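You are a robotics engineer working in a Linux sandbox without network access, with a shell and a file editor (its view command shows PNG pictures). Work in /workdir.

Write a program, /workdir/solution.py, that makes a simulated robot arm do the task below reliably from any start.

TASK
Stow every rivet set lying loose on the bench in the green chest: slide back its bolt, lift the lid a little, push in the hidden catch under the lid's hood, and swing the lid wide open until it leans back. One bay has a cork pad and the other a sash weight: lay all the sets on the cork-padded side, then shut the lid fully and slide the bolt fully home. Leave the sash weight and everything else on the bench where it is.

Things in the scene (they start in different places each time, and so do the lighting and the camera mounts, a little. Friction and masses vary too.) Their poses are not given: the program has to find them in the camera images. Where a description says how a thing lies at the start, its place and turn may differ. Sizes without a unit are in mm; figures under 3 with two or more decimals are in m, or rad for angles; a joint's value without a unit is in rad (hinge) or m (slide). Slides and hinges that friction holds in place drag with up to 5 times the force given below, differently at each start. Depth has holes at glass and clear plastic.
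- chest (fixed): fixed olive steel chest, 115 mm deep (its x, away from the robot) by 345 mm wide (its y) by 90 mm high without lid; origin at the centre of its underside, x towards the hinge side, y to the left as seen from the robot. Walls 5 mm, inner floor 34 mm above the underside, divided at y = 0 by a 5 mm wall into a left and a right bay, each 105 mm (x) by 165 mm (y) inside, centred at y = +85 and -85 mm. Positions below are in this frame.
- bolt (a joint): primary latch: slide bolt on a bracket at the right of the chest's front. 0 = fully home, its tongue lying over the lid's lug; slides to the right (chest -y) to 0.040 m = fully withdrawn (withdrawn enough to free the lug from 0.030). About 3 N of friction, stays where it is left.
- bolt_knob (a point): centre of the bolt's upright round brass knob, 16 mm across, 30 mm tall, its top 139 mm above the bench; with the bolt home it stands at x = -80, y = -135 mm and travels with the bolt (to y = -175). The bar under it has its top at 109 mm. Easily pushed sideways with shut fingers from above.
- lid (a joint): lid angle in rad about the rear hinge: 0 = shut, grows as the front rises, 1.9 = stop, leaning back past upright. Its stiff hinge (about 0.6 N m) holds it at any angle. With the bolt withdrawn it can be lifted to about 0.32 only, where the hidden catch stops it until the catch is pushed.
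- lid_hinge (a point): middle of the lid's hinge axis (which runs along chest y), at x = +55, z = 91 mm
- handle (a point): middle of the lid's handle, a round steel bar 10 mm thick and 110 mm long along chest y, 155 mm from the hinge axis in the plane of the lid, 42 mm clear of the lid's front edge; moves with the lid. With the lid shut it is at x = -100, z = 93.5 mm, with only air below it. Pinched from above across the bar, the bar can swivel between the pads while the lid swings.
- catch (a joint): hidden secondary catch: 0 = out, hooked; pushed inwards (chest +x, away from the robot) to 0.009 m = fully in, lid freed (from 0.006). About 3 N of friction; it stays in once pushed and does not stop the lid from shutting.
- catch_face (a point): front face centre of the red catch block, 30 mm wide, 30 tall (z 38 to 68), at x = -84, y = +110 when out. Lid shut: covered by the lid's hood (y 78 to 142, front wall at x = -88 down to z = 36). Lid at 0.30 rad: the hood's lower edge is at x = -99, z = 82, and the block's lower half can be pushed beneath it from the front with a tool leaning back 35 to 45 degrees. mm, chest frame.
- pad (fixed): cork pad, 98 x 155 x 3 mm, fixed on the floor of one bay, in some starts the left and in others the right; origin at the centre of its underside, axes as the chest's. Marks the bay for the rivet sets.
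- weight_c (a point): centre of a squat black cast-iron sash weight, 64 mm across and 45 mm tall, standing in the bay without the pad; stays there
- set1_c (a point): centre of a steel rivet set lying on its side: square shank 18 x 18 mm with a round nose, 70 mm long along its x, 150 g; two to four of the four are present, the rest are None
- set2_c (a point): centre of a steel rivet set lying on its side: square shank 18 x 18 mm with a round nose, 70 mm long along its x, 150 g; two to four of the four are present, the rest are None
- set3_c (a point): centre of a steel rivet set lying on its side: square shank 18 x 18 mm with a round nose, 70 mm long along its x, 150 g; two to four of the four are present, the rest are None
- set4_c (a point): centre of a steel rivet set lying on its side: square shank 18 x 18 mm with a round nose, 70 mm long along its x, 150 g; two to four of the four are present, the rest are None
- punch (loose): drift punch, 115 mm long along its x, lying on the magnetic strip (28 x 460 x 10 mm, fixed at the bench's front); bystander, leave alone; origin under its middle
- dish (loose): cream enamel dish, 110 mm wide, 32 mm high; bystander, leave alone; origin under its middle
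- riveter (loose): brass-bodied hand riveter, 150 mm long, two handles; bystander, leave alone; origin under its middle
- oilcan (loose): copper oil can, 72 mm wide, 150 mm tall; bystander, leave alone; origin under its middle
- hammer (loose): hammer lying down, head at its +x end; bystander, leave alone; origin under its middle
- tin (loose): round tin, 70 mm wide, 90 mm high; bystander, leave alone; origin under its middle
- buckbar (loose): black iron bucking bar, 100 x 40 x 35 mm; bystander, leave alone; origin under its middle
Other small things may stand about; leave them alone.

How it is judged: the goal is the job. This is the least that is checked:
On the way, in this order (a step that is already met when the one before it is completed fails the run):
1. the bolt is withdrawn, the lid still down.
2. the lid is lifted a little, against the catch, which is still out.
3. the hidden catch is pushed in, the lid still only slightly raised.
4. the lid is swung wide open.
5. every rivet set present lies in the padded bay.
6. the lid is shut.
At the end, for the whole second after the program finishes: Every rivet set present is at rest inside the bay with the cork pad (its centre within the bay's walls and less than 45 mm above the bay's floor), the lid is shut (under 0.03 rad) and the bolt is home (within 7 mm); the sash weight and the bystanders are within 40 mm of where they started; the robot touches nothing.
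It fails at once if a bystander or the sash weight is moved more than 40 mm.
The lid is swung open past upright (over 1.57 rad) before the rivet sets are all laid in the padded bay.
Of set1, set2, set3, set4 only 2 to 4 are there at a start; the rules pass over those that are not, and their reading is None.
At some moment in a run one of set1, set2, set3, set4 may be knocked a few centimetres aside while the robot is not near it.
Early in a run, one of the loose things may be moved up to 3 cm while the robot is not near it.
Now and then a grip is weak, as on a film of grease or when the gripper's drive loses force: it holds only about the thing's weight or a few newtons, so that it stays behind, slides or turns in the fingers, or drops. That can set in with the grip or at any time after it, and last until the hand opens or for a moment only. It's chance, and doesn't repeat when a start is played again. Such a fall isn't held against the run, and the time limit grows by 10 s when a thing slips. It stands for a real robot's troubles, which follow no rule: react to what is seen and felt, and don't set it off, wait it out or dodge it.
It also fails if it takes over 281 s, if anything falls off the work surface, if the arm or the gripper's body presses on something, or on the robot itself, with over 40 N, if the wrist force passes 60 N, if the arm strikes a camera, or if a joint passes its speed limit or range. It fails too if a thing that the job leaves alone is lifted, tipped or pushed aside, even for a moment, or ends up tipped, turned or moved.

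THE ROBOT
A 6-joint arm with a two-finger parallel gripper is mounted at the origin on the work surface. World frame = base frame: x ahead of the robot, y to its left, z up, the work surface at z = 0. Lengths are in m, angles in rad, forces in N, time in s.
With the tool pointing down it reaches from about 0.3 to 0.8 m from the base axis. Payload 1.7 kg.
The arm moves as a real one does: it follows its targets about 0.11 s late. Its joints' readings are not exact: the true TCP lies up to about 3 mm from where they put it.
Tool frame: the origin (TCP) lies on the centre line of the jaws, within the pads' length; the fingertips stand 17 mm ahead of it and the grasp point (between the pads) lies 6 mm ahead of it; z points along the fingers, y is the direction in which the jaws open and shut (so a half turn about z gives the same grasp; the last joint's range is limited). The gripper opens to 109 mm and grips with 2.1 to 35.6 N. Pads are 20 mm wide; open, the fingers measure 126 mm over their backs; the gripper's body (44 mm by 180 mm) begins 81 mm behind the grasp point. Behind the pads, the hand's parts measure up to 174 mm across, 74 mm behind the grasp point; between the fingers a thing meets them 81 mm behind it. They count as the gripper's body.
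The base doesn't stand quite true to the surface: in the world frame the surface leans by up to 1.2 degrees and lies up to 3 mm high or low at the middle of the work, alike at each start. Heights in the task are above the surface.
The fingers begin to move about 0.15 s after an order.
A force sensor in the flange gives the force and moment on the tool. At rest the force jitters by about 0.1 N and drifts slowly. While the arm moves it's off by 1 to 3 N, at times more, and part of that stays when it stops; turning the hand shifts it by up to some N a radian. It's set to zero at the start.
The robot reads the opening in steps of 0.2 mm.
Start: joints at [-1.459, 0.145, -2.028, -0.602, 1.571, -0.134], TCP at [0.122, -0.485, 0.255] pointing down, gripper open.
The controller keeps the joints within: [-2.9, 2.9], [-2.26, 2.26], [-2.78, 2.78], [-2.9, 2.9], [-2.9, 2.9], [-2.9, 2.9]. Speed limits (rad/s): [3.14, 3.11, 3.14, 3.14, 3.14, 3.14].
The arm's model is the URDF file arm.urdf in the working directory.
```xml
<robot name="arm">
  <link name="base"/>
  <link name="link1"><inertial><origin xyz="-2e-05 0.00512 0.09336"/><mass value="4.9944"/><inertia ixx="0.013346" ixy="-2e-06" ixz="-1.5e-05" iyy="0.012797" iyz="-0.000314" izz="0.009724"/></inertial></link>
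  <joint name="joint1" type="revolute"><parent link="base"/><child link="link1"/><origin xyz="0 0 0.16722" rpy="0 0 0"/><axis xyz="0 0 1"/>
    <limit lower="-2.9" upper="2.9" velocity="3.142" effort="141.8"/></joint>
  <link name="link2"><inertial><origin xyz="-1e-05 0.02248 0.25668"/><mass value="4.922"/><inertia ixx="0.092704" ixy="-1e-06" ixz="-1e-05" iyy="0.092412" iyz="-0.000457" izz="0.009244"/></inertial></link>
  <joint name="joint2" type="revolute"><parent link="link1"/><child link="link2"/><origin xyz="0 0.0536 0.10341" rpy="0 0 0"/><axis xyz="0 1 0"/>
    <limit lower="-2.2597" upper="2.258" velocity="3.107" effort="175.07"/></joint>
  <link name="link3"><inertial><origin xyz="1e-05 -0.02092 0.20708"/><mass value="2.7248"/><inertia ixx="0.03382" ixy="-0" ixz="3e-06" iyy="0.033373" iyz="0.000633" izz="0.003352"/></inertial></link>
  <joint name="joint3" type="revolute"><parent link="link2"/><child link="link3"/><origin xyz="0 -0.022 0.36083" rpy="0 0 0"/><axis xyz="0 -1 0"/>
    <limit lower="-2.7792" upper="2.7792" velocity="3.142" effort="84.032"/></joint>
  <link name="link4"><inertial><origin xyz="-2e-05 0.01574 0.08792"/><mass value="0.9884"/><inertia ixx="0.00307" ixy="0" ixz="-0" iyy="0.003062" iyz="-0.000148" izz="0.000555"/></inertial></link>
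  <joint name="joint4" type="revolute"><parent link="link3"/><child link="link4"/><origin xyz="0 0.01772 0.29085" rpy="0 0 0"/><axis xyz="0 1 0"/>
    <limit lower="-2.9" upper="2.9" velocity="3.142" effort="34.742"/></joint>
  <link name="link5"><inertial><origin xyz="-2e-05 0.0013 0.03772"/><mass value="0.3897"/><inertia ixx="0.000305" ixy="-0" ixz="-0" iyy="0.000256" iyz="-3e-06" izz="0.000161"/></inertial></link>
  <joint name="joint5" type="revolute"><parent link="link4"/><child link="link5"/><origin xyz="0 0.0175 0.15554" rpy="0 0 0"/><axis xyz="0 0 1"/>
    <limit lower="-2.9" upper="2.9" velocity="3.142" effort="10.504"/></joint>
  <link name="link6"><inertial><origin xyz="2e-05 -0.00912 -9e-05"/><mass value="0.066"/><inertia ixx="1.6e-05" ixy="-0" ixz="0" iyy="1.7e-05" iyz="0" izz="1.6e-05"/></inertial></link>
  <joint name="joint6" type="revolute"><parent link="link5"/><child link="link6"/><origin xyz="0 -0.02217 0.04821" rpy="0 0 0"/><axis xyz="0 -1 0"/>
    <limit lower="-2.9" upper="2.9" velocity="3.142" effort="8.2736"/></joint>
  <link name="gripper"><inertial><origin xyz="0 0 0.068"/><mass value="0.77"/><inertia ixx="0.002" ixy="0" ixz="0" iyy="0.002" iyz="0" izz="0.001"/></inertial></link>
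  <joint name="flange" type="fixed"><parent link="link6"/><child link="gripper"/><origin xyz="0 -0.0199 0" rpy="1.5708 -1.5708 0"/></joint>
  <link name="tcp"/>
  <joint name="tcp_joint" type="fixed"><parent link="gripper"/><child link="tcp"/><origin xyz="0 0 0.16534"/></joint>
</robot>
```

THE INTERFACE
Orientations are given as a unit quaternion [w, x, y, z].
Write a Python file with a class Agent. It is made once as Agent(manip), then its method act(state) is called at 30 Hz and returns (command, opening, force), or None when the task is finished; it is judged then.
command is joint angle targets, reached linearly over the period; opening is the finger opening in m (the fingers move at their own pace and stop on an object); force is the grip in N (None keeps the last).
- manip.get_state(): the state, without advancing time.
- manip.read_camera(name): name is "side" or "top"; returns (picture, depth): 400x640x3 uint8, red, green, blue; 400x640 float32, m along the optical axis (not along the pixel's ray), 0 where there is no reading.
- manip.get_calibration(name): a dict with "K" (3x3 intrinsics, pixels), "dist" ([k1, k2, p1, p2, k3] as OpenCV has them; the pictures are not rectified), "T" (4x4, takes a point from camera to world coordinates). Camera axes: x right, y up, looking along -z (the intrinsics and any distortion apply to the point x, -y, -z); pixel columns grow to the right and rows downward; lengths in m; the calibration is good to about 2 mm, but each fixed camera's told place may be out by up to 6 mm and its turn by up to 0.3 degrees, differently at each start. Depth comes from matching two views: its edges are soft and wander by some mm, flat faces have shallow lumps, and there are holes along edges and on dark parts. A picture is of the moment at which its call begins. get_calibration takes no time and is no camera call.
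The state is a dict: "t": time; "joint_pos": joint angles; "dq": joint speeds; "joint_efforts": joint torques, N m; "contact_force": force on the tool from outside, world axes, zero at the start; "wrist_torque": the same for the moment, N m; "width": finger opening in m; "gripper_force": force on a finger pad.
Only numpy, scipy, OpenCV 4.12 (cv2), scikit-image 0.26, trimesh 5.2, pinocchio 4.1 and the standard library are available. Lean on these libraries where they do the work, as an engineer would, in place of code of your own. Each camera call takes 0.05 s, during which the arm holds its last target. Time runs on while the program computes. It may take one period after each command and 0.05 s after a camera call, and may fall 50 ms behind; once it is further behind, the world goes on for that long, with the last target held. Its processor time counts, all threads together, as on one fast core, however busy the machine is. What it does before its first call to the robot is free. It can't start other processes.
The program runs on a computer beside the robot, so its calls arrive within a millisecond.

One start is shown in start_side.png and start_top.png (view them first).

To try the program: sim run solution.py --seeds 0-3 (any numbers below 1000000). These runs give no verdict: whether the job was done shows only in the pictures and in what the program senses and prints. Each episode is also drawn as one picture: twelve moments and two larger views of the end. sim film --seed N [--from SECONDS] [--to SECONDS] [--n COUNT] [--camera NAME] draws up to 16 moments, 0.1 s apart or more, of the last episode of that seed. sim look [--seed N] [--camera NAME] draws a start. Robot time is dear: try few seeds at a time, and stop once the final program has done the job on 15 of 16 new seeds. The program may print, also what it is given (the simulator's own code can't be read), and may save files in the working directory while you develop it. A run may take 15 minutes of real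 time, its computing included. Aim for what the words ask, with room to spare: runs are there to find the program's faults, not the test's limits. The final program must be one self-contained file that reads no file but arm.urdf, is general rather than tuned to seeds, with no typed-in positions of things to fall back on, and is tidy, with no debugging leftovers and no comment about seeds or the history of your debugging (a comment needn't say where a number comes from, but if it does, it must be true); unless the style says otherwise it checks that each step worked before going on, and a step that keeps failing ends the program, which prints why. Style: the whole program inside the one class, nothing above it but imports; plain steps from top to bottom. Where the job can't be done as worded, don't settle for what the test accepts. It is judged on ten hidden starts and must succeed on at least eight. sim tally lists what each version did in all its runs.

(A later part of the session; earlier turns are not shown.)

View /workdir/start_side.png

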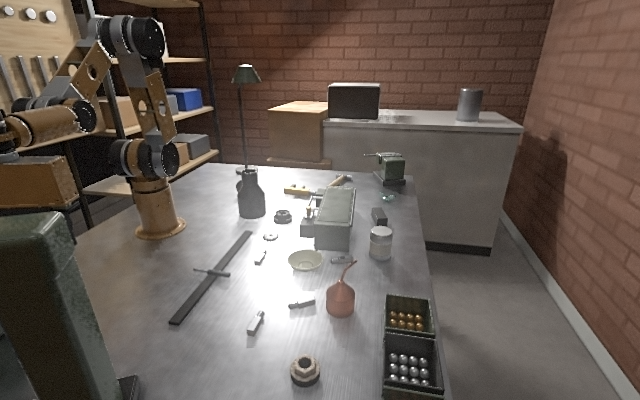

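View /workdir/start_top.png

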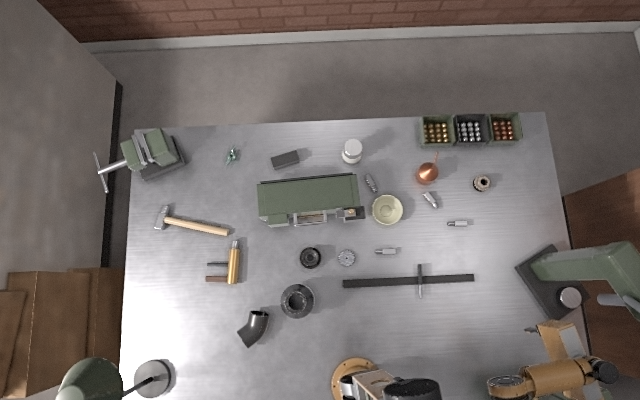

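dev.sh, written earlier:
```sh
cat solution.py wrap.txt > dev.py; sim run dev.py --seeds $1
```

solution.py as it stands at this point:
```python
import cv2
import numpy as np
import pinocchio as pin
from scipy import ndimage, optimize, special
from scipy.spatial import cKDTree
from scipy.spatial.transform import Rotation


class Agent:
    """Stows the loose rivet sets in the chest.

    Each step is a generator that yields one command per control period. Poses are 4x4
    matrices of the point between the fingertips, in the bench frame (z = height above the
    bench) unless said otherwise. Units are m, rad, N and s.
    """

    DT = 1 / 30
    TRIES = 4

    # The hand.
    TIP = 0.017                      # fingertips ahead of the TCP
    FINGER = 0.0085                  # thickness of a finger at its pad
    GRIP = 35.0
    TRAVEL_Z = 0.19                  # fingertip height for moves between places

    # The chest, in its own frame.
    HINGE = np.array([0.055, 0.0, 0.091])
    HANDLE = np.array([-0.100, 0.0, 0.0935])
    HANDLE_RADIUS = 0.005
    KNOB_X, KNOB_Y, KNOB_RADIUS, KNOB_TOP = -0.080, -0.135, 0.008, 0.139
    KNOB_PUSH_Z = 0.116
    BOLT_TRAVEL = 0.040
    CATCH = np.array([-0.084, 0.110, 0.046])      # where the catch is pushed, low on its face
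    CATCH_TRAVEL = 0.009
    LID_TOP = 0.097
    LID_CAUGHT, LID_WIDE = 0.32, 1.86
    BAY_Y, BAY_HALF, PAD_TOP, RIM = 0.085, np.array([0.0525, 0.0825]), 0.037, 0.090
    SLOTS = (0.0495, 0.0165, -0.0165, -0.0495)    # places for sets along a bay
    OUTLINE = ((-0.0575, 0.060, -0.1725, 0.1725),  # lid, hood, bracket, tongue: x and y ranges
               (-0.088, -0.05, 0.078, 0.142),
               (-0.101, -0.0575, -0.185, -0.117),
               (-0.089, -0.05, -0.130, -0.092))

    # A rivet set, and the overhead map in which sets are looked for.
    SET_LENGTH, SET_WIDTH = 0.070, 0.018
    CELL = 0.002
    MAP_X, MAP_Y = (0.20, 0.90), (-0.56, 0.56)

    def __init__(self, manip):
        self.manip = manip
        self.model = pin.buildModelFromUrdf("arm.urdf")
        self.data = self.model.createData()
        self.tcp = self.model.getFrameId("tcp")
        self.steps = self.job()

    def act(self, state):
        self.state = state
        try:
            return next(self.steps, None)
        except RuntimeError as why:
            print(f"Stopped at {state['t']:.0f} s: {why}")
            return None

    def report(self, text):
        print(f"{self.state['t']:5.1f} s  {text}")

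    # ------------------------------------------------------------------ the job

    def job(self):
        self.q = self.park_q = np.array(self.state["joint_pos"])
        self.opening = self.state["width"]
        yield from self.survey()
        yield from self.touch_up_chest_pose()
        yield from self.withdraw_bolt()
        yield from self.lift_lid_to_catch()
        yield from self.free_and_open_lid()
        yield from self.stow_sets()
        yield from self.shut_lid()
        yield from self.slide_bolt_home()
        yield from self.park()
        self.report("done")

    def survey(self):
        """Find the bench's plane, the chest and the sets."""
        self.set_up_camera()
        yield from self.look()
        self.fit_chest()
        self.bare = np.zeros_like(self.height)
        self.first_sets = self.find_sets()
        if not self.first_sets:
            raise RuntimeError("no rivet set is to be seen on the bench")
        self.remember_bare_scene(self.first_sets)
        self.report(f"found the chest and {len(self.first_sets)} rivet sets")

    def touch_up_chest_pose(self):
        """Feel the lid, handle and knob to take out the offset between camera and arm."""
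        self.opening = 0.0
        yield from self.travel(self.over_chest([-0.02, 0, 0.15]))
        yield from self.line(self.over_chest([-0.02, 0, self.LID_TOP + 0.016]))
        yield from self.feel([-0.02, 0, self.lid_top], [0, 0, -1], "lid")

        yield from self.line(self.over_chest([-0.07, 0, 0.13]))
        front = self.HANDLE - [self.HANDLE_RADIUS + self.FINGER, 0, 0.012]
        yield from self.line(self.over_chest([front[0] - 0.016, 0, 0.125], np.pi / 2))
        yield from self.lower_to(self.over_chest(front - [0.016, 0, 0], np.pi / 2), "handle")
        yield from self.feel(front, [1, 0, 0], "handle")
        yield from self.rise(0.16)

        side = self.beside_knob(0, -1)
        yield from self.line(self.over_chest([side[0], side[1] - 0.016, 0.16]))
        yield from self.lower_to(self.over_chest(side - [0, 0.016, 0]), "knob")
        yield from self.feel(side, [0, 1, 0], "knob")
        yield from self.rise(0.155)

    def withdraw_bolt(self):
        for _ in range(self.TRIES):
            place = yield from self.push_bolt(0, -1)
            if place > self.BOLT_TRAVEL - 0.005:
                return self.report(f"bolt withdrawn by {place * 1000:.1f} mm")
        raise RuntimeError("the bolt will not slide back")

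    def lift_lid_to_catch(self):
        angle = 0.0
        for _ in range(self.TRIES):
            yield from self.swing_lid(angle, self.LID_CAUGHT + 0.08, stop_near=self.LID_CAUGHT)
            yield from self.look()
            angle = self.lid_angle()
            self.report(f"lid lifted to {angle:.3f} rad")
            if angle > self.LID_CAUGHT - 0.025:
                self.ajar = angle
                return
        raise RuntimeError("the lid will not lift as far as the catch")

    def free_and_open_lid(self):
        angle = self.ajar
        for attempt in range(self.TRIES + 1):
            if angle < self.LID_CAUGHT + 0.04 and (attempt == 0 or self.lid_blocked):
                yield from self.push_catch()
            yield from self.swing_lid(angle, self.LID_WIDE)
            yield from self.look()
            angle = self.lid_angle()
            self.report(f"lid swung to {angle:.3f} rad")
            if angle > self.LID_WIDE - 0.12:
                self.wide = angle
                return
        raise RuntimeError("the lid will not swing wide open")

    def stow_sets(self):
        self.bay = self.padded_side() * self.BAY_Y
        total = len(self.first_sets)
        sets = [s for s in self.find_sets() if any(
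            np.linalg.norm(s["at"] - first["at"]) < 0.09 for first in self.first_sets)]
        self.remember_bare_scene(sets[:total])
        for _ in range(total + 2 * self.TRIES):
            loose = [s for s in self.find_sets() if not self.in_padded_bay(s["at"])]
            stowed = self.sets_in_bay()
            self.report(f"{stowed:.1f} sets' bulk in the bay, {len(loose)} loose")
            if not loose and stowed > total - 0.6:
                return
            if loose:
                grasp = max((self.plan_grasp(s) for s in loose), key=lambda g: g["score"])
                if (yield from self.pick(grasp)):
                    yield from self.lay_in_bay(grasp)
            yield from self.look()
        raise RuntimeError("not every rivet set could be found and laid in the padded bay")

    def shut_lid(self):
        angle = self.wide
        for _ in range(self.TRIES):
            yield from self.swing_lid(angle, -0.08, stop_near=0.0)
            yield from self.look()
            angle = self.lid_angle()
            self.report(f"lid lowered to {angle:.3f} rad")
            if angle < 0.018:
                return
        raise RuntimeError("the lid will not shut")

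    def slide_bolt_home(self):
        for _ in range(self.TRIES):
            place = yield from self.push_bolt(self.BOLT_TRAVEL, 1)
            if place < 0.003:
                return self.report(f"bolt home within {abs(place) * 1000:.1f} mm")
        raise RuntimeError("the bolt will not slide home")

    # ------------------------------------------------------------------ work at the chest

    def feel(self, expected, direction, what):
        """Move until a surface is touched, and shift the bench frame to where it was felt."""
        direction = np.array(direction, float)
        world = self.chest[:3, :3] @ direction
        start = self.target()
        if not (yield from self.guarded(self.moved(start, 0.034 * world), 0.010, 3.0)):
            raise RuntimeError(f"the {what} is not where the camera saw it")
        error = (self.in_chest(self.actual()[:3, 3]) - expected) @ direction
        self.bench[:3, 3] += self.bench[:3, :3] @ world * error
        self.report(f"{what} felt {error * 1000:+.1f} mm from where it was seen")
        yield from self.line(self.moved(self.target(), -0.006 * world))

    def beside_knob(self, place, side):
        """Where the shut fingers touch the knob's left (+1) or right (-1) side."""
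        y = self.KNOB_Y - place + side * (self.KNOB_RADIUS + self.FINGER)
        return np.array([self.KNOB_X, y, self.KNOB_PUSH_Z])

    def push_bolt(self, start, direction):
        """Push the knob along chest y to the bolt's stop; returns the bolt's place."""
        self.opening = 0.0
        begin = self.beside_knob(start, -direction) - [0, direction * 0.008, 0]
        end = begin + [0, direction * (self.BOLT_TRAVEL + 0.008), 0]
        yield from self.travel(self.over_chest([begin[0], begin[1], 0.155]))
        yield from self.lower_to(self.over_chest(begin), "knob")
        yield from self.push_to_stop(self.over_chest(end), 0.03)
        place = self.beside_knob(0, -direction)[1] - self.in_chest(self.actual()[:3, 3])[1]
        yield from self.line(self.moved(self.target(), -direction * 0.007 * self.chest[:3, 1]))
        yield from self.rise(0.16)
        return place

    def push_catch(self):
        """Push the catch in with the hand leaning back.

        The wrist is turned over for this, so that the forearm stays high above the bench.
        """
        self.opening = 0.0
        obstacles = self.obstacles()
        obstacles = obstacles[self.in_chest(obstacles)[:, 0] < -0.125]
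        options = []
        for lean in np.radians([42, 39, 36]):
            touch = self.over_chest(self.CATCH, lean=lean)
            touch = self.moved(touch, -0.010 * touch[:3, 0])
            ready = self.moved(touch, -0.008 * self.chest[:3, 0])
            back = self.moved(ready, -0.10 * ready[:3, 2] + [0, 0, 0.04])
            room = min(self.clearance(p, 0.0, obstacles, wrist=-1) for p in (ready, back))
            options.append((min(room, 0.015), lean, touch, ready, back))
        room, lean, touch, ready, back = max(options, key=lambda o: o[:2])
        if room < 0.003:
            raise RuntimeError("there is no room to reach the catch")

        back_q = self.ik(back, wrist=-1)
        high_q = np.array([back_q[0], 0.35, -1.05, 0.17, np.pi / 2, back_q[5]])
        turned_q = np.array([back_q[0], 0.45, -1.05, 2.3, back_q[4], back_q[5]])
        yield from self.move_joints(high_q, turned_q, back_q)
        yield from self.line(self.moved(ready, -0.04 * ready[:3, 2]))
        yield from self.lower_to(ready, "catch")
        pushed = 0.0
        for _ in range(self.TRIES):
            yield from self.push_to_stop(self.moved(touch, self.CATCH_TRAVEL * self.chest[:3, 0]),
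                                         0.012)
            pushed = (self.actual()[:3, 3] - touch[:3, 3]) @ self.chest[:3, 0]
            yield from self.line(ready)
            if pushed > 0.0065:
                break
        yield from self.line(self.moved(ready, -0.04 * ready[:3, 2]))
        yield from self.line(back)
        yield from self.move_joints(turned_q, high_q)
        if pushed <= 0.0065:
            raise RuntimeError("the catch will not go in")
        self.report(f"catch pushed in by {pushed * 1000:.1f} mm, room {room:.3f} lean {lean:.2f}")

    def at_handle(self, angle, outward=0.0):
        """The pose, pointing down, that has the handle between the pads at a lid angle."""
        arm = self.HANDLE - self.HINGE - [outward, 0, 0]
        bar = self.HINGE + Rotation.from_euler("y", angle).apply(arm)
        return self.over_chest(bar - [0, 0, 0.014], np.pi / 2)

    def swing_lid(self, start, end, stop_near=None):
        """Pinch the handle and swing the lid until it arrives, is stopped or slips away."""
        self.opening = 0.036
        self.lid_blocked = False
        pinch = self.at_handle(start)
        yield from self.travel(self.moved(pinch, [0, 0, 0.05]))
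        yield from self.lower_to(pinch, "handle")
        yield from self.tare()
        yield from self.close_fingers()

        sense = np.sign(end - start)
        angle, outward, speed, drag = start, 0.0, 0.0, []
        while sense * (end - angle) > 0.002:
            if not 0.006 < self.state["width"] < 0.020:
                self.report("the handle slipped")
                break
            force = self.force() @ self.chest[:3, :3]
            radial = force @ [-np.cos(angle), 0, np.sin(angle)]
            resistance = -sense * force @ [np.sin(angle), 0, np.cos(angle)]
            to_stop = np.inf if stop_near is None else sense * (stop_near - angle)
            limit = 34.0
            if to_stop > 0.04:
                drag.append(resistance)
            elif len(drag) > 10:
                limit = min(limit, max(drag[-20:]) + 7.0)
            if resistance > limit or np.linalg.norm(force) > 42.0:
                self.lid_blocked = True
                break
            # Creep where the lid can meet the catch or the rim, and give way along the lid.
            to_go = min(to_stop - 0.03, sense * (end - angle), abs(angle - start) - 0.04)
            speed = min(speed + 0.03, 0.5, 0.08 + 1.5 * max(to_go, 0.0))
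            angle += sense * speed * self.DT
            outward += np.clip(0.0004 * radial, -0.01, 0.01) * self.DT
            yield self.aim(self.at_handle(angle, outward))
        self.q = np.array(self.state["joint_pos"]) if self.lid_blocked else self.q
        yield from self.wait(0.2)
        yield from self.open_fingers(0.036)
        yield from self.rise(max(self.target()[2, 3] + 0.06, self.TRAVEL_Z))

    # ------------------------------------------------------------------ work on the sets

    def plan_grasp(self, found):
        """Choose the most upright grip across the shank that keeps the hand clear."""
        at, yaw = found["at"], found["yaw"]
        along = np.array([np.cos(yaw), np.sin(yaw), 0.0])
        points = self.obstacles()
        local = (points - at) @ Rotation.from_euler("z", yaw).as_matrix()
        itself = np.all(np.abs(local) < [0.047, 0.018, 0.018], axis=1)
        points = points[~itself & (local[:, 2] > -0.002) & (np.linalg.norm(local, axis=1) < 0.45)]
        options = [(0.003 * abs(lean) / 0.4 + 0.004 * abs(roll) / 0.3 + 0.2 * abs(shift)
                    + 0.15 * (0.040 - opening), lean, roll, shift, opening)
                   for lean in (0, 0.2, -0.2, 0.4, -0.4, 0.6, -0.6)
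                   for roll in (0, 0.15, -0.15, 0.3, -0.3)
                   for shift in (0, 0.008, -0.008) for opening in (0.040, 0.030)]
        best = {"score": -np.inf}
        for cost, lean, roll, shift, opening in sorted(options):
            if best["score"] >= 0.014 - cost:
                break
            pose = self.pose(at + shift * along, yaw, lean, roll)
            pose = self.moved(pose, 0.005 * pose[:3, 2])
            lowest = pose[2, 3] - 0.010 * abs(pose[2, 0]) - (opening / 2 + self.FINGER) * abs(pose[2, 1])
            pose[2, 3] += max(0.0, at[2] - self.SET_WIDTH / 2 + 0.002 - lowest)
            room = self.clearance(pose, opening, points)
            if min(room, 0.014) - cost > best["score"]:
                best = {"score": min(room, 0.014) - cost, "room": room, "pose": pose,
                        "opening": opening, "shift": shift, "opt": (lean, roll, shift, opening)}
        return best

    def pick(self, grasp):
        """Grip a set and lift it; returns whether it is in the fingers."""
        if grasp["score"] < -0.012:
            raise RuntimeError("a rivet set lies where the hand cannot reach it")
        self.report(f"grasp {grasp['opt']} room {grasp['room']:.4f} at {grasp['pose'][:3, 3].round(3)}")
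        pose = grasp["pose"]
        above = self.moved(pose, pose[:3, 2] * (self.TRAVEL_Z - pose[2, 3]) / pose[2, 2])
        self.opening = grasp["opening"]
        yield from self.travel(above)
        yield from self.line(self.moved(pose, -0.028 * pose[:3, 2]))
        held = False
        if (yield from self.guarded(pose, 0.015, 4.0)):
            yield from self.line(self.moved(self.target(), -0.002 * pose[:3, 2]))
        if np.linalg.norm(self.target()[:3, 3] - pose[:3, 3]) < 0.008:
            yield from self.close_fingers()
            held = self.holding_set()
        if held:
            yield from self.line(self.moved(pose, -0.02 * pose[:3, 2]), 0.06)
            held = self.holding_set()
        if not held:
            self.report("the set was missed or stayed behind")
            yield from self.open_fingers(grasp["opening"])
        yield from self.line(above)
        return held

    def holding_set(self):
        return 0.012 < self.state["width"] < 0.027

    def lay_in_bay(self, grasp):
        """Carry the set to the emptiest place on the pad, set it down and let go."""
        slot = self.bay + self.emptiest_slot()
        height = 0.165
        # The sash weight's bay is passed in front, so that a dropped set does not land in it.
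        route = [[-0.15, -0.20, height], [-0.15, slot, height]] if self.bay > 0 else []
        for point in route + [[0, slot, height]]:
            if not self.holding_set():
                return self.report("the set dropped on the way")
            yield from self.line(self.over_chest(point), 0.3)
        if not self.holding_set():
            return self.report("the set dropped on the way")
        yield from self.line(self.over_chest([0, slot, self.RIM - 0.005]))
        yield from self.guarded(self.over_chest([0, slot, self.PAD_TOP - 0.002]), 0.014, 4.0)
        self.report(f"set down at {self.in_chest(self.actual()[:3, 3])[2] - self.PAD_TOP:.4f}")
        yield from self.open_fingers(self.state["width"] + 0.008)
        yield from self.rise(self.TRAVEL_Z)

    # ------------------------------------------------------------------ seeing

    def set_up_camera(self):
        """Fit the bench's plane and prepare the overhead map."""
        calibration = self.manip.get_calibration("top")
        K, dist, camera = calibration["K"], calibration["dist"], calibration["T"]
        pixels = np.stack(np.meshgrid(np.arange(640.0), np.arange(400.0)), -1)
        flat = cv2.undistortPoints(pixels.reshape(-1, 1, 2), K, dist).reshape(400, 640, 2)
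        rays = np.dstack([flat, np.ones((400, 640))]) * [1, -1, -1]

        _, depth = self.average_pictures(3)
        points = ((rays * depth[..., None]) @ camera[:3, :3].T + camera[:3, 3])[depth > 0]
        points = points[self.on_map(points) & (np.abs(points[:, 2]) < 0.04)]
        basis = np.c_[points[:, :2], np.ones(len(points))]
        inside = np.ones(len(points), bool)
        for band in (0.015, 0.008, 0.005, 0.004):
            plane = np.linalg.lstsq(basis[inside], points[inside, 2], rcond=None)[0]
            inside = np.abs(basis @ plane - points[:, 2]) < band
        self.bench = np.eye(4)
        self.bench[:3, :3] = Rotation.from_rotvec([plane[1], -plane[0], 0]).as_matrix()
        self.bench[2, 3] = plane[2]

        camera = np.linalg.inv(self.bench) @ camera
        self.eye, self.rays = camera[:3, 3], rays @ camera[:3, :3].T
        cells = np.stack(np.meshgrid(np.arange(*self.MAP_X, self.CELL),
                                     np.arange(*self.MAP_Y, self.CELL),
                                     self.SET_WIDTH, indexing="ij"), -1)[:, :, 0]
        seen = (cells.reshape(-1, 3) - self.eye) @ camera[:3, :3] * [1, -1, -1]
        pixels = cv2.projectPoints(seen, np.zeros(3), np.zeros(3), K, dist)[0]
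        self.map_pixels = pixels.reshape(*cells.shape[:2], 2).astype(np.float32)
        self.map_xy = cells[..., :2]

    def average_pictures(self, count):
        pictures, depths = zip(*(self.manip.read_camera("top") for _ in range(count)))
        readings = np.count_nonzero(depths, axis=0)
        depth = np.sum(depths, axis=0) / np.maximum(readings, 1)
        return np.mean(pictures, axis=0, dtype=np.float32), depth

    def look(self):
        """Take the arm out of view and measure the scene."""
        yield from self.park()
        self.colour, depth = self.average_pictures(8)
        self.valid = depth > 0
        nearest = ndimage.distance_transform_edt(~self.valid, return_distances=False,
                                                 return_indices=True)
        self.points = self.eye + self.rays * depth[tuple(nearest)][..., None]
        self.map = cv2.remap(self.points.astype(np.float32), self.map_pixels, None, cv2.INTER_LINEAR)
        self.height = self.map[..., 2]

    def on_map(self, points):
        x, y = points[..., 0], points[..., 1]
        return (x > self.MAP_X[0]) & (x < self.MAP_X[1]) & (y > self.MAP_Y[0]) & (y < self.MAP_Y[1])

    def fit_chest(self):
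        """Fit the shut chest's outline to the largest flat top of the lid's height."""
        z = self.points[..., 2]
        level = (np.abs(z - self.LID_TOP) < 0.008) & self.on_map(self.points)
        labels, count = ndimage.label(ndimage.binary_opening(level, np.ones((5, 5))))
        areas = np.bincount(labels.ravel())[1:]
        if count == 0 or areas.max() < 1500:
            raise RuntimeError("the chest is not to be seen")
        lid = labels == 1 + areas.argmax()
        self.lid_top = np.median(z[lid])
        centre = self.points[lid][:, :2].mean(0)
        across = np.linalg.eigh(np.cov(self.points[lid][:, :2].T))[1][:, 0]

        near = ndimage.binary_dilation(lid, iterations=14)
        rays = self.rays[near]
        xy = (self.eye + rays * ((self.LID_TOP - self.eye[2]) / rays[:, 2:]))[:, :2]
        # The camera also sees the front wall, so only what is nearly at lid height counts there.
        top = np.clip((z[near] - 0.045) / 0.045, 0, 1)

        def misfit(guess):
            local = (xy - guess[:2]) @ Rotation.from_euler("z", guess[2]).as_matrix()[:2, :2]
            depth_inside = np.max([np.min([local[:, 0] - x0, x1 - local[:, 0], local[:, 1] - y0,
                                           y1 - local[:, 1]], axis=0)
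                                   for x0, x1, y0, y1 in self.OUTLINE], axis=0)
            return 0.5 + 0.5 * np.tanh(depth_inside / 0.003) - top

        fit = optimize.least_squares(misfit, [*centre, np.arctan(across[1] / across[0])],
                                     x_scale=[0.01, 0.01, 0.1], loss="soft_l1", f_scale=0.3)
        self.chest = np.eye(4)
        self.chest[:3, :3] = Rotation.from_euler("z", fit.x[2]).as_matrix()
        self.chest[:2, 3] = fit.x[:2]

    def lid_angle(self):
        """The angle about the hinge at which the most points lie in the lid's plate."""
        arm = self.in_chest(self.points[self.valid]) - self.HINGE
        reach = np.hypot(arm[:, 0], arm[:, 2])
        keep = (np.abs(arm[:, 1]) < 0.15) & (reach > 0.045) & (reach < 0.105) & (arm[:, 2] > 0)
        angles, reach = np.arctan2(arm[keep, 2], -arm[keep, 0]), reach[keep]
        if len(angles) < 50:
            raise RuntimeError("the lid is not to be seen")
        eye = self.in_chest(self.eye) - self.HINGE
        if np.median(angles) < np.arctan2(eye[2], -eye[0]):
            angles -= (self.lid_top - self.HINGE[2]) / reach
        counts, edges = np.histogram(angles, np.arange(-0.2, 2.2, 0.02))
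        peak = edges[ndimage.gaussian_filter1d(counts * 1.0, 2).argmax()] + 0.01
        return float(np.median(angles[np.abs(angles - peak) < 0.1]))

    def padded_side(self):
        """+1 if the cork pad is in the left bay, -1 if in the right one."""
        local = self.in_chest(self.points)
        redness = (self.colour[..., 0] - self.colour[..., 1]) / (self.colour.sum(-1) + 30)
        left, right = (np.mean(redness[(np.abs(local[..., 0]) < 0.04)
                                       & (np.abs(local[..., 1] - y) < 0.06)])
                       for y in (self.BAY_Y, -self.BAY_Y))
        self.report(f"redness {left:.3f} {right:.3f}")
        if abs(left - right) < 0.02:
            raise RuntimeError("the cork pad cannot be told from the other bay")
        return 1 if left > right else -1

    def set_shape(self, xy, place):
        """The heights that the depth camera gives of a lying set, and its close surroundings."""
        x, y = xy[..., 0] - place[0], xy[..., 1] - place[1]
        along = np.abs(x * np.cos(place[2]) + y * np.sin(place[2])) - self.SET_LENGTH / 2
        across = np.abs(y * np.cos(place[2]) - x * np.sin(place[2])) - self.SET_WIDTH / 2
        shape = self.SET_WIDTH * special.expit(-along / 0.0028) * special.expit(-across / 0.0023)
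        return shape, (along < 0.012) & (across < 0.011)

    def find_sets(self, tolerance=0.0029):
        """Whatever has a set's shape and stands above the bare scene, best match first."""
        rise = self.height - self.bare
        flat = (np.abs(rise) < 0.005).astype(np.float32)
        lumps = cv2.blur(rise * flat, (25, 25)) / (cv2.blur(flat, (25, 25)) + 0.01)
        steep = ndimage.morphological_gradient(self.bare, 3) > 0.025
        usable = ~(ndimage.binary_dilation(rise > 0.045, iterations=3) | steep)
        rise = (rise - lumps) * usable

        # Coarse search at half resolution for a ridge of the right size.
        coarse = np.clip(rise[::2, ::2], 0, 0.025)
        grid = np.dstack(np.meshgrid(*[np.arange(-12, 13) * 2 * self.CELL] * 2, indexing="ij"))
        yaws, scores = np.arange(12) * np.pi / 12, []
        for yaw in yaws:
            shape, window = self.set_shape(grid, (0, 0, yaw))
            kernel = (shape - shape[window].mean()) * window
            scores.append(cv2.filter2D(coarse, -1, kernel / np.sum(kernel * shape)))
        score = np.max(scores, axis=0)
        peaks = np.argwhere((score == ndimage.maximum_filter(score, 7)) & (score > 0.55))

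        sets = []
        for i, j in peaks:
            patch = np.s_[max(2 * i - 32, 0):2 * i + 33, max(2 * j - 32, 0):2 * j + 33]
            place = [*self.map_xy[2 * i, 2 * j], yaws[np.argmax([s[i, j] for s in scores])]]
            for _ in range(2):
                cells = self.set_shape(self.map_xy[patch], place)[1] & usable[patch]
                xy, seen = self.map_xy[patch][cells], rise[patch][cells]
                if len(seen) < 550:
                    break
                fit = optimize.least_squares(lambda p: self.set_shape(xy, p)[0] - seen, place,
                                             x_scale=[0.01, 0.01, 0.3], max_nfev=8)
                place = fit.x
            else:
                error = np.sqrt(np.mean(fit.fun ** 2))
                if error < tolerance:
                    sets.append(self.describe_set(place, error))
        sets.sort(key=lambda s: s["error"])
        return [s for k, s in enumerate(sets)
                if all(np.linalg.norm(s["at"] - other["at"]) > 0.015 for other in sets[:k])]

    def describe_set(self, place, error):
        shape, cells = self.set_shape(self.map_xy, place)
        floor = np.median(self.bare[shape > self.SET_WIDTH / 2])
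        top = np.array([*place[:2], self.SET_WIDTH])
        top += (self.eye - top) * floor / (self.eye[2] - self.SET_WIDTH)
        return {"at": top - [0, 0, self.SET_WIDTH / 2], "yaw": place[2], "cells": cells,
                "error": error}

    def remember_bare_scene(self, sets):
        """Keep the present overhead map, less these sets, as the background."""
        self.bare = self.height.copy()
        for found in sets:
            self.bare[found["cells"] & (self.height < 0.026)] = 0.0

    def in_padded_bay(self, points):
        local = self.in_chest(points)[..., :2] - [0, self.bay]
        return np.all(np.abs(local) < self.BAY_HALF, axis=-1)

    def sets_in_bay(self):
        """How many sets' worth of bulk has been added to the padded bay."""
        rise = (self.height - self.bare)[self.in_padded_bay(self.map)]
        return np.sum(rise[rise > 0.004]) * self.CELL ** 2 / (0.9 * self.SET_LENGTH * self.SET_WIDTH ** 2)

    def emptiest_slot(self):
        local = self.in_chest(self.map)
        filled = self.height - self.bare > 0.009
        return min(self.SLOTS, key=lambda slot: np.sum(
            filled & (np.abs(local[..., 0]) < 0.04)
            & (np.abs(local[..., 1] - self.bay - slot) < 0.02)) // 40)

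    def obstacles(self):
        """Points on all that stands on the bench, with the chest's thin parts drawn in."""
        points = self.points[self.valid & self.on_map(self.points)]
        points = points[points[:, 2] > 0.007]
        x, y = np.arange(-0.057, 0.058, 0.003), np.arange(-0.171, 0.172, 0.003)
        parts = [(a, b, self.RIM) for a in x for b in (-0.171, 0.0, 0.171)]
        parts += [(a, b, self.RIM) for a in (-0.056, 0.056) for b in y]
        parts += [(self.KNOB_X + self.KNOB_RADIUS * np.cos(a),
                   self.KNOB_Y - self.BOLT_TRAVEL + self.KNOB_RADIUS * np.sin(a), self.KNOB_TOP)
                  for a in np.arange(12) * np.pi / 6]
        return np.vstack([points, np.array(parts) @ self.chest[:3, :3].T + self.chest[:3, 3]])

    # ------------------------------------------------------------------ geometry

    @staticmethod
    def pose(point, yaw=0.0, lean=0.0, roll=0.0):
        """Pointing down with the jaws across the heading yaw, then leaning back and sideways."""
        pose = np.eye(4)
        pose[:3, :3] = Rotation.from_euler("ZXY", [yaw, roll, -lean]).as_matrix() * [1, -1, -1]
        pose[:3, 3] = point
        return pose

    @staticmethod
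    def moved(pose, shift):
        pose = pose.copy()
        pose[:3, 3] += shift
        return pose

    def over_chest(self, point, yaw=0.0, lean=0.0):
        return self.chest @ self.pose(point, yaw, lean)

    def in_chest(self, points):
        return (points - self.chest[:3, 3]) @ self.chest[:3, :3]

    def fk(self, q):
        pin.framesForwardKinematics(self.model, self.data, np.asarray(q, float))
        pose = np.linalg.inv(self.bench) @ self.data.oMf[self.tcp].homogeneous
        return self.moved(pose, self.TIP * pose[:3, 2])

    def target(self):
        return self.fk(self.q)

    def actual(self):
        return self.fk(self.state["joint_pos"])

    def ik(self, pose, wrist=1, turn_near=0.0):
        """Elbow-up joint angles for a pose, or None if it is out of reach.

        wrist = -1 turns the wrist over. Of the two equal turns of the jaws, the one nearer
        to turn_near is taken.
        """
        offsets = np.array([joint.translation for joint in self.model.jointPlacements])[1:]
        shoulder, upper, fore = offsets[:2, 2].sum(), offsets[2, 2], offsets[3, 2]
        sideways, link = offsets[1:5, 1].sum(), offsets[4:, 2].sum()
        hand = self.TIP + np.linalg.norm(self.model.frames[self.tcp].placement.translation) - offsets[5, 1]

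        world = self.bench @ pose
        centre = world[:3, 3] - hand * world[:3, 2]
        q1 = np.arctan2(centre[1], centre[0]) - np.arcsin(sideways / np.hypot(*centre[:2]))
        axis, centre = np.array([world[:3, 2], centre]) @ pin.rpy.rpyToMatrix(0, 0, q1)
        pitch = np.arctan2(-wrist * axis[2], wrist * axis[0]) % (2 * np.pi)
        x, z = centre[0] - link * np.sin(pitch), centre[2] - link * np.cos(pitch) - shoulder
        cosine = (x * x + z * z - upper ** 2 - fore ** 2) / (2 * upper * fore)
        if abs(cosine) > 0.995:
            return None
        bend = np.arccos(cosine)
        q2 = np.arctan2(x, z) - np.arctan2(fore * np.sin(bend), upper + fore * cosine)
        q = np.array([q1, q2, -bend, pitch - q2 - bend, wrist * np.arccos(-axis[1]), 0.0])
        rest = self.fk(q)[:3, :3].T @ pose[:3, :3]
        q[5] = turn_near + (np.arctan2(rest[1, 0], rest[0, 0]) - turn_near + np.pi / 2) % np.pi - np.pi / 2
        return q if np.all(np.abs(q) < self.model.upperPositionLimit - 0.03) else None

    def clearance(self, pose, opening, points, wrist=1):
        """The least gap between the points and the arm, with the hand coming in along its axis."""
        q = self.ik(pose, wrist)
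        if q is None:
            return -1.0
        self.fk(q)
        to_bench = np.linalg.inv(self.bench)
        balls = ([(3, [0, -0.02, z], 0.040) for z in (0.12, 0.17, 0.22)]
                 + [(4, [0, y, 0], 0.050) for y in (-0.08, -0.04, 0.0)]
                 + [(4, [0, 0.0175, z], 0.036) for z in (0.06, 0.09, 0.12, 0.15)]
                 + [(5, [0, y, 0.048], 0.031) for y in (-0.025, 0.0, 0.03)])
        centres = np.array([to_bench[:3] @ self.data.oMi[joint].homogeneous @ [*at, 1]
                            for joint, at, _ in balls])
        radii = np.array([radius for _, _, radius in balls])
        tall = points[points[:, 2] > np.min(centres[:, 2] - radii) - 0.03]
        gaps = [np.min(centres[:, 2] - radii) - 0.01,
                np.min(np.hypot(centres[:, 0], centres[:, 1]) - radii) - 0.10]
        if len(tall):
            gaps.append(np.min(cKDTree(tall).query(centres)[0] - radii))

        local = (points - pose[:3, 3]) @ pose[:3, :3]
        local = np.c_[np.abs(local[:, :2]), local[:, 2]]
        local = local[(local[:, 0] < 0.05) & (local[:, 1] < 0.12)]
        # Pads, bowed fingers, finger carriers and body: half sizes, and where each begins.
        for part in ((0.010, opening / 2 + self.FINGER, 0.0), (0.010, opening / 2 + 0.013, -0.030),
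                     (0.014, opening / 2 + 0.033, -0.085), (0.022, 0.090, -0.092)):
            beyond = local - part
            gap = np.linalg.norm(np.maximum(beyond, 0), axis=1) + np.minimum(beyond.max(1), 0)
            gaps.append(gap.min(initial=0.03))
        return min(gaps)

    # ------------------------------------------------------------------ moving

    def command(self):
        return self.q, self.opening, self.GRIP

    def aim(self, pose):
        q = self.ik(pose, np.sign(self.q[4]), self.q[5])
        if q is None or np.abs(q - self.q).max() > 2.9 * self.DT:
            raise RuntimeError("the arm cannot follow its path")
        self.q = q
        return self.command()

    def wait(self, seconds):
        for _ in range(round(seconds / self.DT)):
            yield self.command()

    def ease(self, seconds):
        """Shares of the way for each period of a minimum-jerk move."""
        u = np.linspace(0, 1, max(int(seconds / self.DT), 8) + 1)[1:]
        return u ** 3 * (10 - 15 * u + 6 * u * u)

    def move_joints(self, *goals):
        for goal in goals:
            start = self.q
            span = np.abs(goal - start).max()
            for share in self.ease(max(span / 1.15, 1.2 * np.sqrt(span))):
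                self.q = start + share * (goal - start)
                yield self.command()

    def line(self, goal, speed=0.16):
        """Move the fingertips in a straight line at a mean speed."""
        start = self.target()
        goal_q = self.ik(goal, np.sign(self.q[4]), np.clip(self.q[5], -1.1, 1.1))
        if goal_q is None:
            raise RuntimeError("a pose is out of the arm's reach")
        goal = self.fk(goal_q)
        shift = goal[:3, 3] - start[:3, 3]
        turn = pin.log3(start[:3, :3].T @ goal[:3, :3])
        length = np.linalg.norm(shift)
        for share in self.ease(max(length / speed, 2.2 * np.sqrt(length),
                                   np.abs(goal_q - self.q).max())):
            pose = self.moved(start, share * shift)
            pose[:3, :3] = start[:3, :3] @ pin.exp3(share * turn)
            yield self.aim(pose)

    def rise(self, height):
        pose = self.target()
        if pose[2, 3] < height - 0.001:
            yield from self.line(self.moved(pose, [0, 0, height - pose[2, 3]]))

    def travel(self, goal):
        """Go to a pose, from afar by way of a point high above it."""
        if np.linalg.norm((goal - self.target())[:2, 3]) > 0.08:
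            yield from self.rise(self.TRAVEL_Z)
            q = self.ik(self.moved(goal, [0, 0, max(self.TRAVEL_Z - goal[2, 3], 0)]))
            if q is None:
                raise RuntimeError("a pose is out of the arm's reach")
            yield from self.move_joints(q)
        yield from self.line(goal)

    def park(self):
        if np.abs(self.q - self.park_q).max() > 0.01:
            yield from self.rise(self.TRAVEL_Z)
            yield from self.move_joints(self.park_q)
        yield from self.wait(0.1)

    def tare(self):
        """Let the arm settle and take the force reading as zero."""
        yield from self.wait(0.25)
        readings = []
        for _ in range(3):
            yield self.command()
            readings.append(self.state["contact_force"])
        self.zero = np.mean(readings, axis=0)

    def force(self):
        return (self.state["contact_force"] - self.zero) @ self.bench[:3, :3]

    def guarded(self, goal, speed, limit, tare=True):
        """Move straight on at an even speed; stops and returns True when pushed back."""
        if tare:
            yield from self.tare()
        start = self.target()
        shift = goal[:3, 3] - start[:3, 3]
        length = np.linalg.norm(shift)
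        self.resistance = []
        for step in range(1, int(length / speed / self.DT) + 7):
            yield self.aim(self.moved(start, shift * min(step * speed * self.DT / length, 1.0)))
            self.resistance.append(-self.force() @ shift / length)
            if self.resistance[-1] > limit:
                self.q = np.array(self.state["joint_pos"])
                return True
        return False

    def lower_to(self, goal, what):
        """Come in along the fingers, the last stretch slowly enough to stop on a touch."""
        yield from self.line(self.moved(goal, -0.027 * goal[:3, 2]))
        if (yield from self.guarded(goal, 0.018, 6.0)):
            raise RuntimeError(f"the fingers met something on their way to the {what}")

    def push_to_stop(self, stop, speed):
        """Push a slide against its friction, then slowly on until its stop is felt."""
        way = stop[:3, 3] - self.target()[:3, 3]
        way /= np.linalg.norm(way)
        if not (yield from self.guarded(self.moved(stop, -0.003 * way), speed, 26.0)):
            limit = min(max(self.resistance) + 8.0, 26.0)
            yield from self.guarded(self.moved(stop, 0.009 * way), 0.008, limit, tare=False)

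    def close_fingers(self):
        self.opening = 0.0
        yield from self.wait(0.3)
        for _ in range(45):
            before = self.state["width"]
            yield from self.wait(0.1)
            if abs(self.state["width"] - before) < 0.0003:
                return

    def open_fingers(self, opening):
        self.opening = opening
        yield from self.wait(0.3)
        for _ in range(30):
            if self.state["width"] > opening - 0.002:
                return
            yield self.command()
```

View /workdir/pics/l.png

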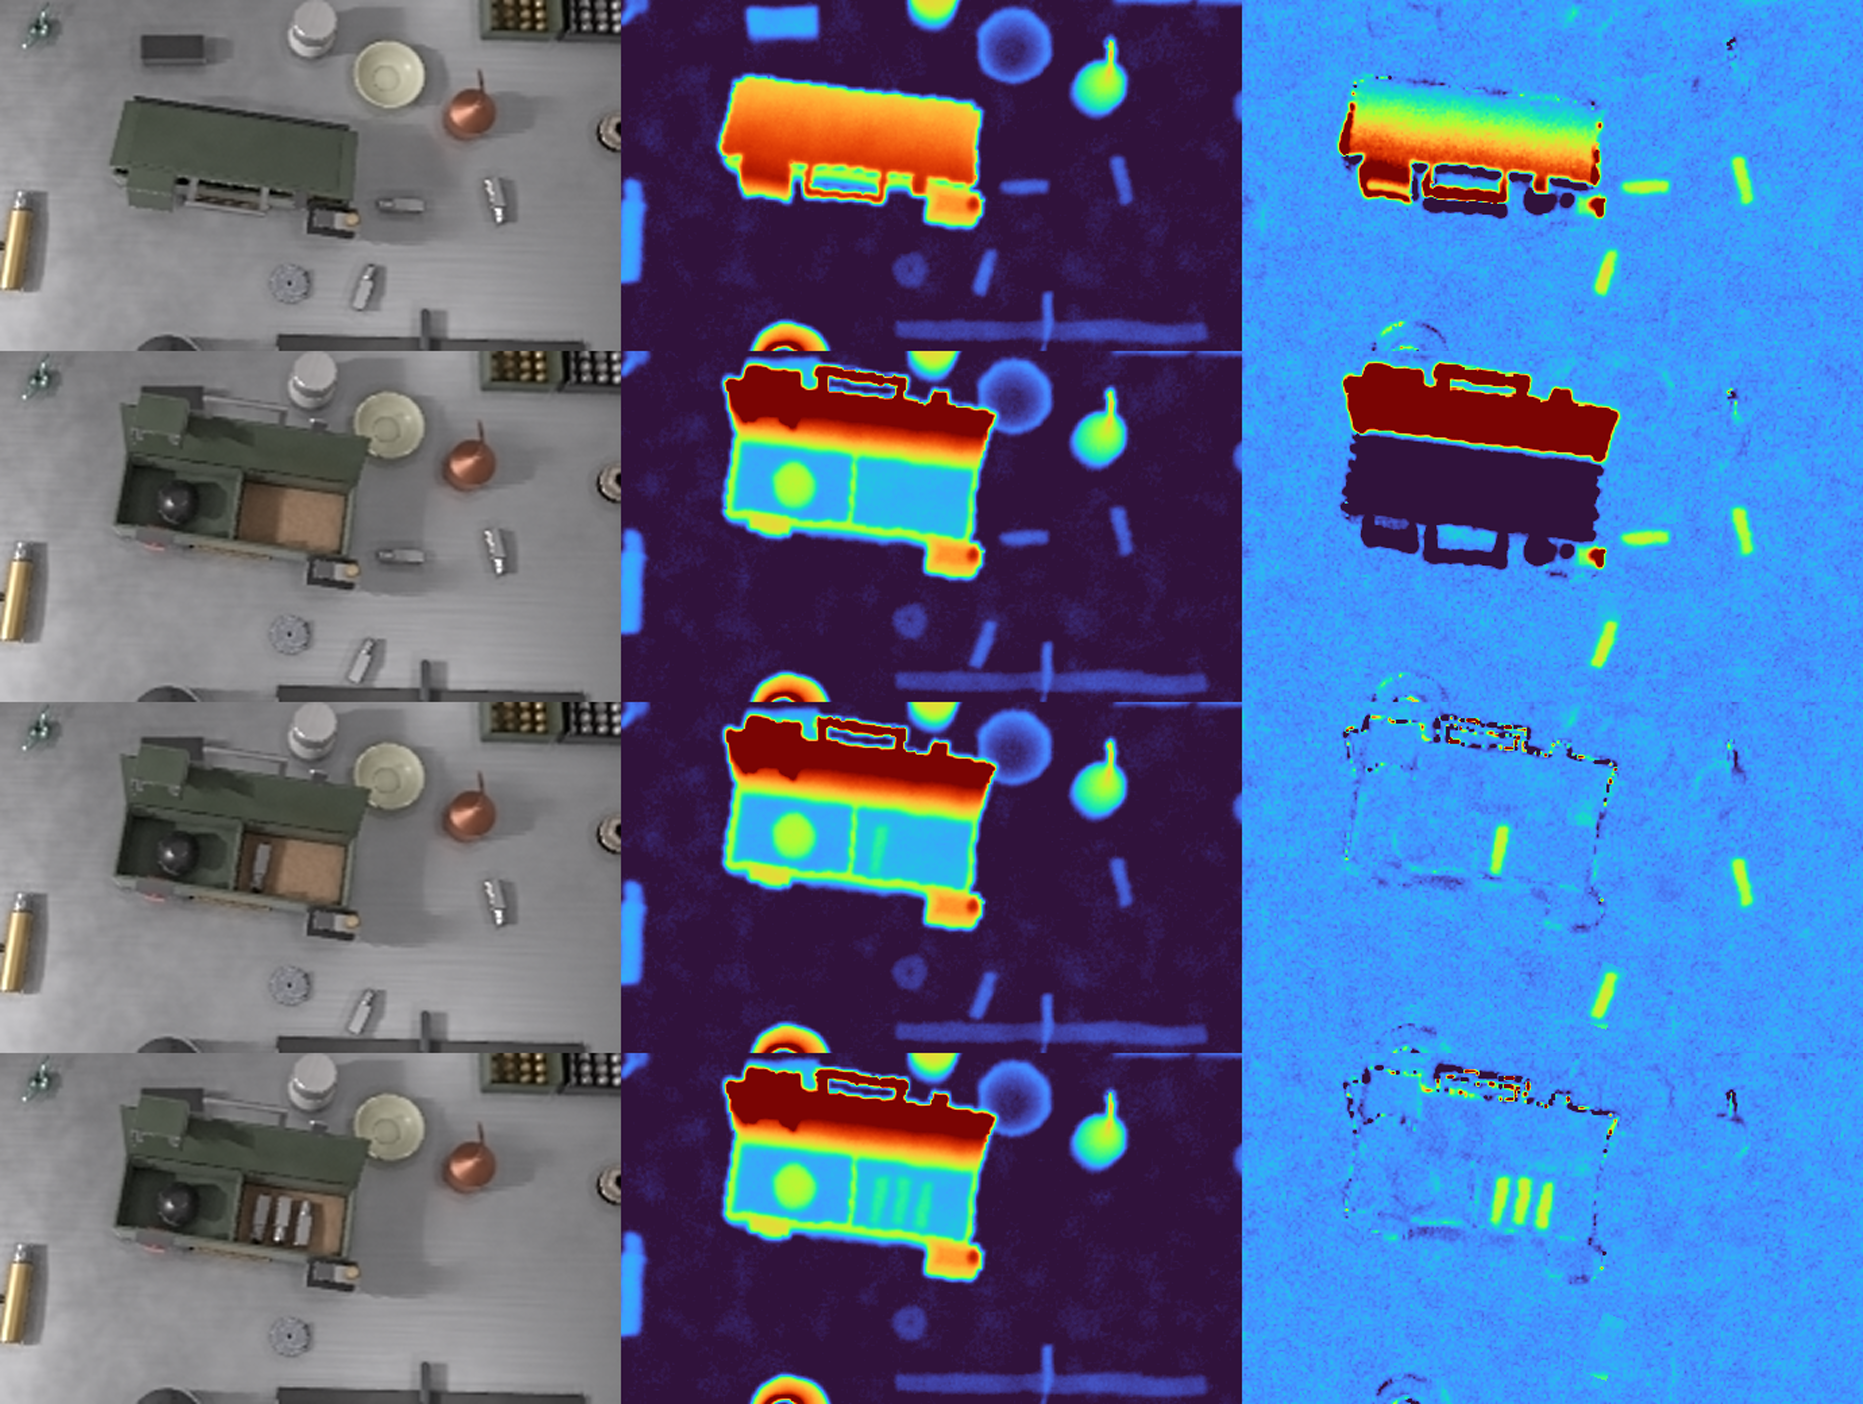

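```bash
cd /workdir; cat > ed.py <<'E'
s=open('solution.py').read()
def R(a,b):
    global s
    assert a in s,a
    s=s.replace(a,b)
def between(a,b,new):
    global s
    i=s.index(a);j=s.index(b,i);s=s[:i]+new+s[j:]
def save(): open('solution.py','w').write(s)
E
python3 - <<'E'
from ed import *
between('        """Feel the lid, handle and knob','    def withdraw_bolt','''        """Feel the lid, the handle and the chest's end to match the camera to the arm."""
        self.opening = 0.0
        yield from self.travel(self.over_chest([-0.02, 0, self.lid_top + 0.016]))
        yield from self.feel([-0.02, 0, self.lid_top], [0, 0, -1], "lid")
        yield from self.rise(0.125)

        front = self.HANDLE - [self.HANDLE_RADIUS + self.FINGER, 0, 0.012]
        yield from self.line(self.over_chest([front[0] - 0.016, 0, 0.125], np.pi / 2))
        yield from self.lower_to(self.over_chest(front - [0.016, 0, 0], np.pi / 2), "handle")
        yield from self.feel(front, [1, 0, 0], "handle")
        yield from self.rise(0.16)

        end = np.array([-0.015, -self.HALF_WIDTH - self.FINGER, 0.080])
        yield from self.line(self.over_chest([end[0], end[1] - 0.018, 0.16]))
        yield from self.lower_to(self.over_chest(end - [0, 0.018, 0]), "chest's end")
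        yield from self.feel(end, [0, 1, 0], "chest's end")
        yield from self.rise(0.16)

''')
R("    HINGE = np","    HALF_WIDTH = 0.1725\n    HINGE = np")
R("0.034 * world","0.036 * world")
R("2.2 * np.sqrt(length)","3.2 * np.sqrt(length)")
R("def at_handle(self, angle, outward=0.0):","def at_handle(self, angle, depth, outward=0.0):")
R("bar - [0, 0, 0.014]","bar - [0, 0, depth]")
R("        pinch = self.at_handle(start)\n","        # The bar rolls towards the fingertips as the lid rises, so it is then taken deeper.\n        depth = 0.019 if end > start else 0.014\n        pinch = self.at_handle(start, depth)\n")
R("self.at_handle(angle, outward)","self.at_handle(angle, depth, outward)")
R("""            yield from self.rise(self.TRAVEL_Z)
            q = self.ik(""","""            yield from self.rise(0.16)
            q = self.ik(""")
R("> 0.08:\n            yield from self.rise(0.16)","> 0.16:\n            yield from self.rise(self.TRAVEL_Z)")
R("self.moved(goal, -0.027 * goal[:3, 2])","self.moved(goal, -0.029 * goal[:3, 2])")
R("abs(place) * 1000:.1f","place * 1000:.1f")
save()
E
time sh dev.sh 1-4
```

```text
seed 1: ran (131.07 s, 0.52 s of it while the program computed)
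  peaks (forces smoothed over 0.04 s; joint_speed as a share of its limit): {'wrist_N': 29.13, 'joint_speed': 0.69}
  printed:
    LOG logs/319700
      0.3 s  found the chest and 2 rivet sets
      5.3 s  lid felt -0.1 mm from where it was seen
     12.6 s  handle felt +3.5 mm from where it was seen
     19.8 s  chest's end felt -8.5 mm from where it was seen
     28.4 s  bolt withdrawn by 39.5 mm
     39.2 s  lid lifted to 0.334 rad
     56.2 s  catch pushed in by 10.9 mm, room 0.015 lean 0.73
     69.3 s  lid swung to 1.894 rad
     69.3 s  redness -0.007 0.082
     69.3 s  0.0 sets' bulk in the bay, 2 loose
     69.3 s  grasp (0, 0, 0, 0.04) room 0.0300 at [ 0.544 -0.266  0.004]
     83.8 s  set down at 0.0023
     86.8 s  1.1 sets' bulk in the bay, 1 loose
     86.8 s  grasp (0, 0, 0, 0.04) room 0.0231 at [ 0.445 -0.125  0.004]
    100.7 s  set down at 0.0031
    103.7 s  2.1 sets' bulk in the bay, 0 loose
    119.2 s  lid lowered to 0.007 rad
    127.9 s  bolt home within -0.9 mm
    129.8 s  done
seed 2: ran (50.76 s, 0.38 s of it while the program computed)
  peaks (forces smoothed over 0.04 s; joint_speed as a share of its limit): {'wrist_N': 23.75, 'joint_speed': 0.69}
  printed:
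    LOG logs/317510
      0.4 s  found the chest and 3 rivet sets
      6.0 s  lid felt +4.5 mm from where it was seen
     12.6 s  handle felt -2.0 mm from where it was seen
     20.2 s  chest's end felt -2.3 mm from where it was seen
     28.6 s  bolt withdrawn by 40.2 mm
     39.6 s  lid lifted to 0.332 rad
    Stopped at 49 s: the arm cannot follow its path
seed 3: ran (158.77 s, 1.15 s of it while the program computed)
  peaks (forces smoothed over 0.04 s; joint_speed as a share of its limit): {'wrist_N': 27.58, 'joint_speed': 0.69}
  printed:
    LOG logs/346137
      0.4 s  found the chest and 3 rivet sets
      5.9 s  lid felt +4.6 mm from where it was seen
     12.9 s  handle felt +1.2 mm from where it was seen
     21.0 s  chest's end felt +2.8 mm from where it was seen
     29.3 s  bolt withdrawn by 39.9 mm
     40.2 s  lid lifted to 0.334 rad
     56.9 s  catch pushed in by 10.7 mm, room 0.015 lean 0.73
     70.1 s  lid swung to 1.890 rad
     70.1 s  redness -0.008 0.078
     70.1 s  0.0 sets' bulk in the bay, 3 loose
     70.1 s  grasp (0, 0, 0, 0.04) room 0.0300 at [ 0.49  -0.381  0.004]
     85.0 s  set down at 0.0058
     88.0 s  1.2 sets' bulk in the bay, 2 loose
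     88.0 s  grasp (0, 0, 0, 0.04) room 0.0300 at [ 0.508 -0.271  0.004]
    102.2 s  set down at 0.0052
    105.2 s  2.2 sets' bulk in the bay, 1 loose
    105.2 s  grasp (0.2, 0.3, 0, 0.04) room 0.0127 at [ 0.372 -0.149  0.012]
    111.9 s  the set was missed or stayed behind
    114.9 s  2.3 sets' bulk in the bay, 1 loose
    114.9 s  grasp (0, 0.3, 0, 0.04) room 0.0085 at [ 0.366 -0.151  0.01 ]
    128.4 s  set down at 0.0127
    131.4 s  3.2 sets' bulk in the bay, 0 loose
    146.8 s  lid lowered to 0.005 rad
    155.4 s  bolt home within -0.4 mm
    157.4 s  done
seed 4: ran (165.79 s, 0.97 s of it while the program computed)
  peaks (forces smoothed over 0.04 s; joint_speed as a share of its limit): {'wrist_N': 30.87, 'joint_speed': 0.69}
  printed:
    LOG logs/336190
      0.3 s  found the chest and 4 rivet sets
      4.7 s  lid felt -6.7 mm from where it was seen
     11.9 s  handle felt +3.6 mm from where it was seen
     19.6 s  chest's end felt -1.7 mm from where it was seen
     28.3 s  bolt withdrawn by 40.2 mm
     39.2 s  lid lifted to 0.342 rad
     55.7 s  catch pushed in by 10.0 mm, room 0.015 lean 0.73
     68.9 s  lid swung to 1.911 rad
     68.9 s  redness -0.008 0.075
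     68.9 s  0.0 sets' bulk in the bay, 4 loose
     68.9 s  grasp (0, 0, 0, 0.04) room 0.0300 at [ 0.519 -0.313  0.004]
     83.1 s  set down at 0.0081
     86.1 s  1.1 sets' bulk in the bay, 3 loose
     86.1 s  grasp (0, 0, 0, 0.04) room 0.0300 at [ 0.453 -0.399  0.004]
    101.0 s  set down at 0.0033
    104.1 s  2.1 sets' bulk in the bay, 2 loose
    104.1 s  grasp (0, 0, 0, 0.04) room 0.0166 at [ 0.644 -0.276  0.004]
    118.4 s  set down at 0.0032
    121.5 s  3.0 sets' bulk in the bay, 1 loose
    121.5 s  grasp (0, 0, 0, 0.04) room 0.0300 at [ 0.488 -0.176  0.004]
    135.3 s  set down at 0.0035
    138.3 s  4.3 sets' bulk in the bay, 0 loose
    153.7 s  lid lowered to 0.005 rad
    162.4 s  bolt home within -0.1 mm
    164.4 s  done
seed 1 drawn, picture: /workdir/pics/film_16_1.png
seed 2 drawn, picture: /workdir/pics/film_16_2.png
seed 3 drawn, picture: /workdir/pics/film_16_3.png
seed 4 drawn, picture: /workdir/pics/film_16_4.png
4 run

real	4m7.967s
user	0m0.064s
sys	0m0.000s
```

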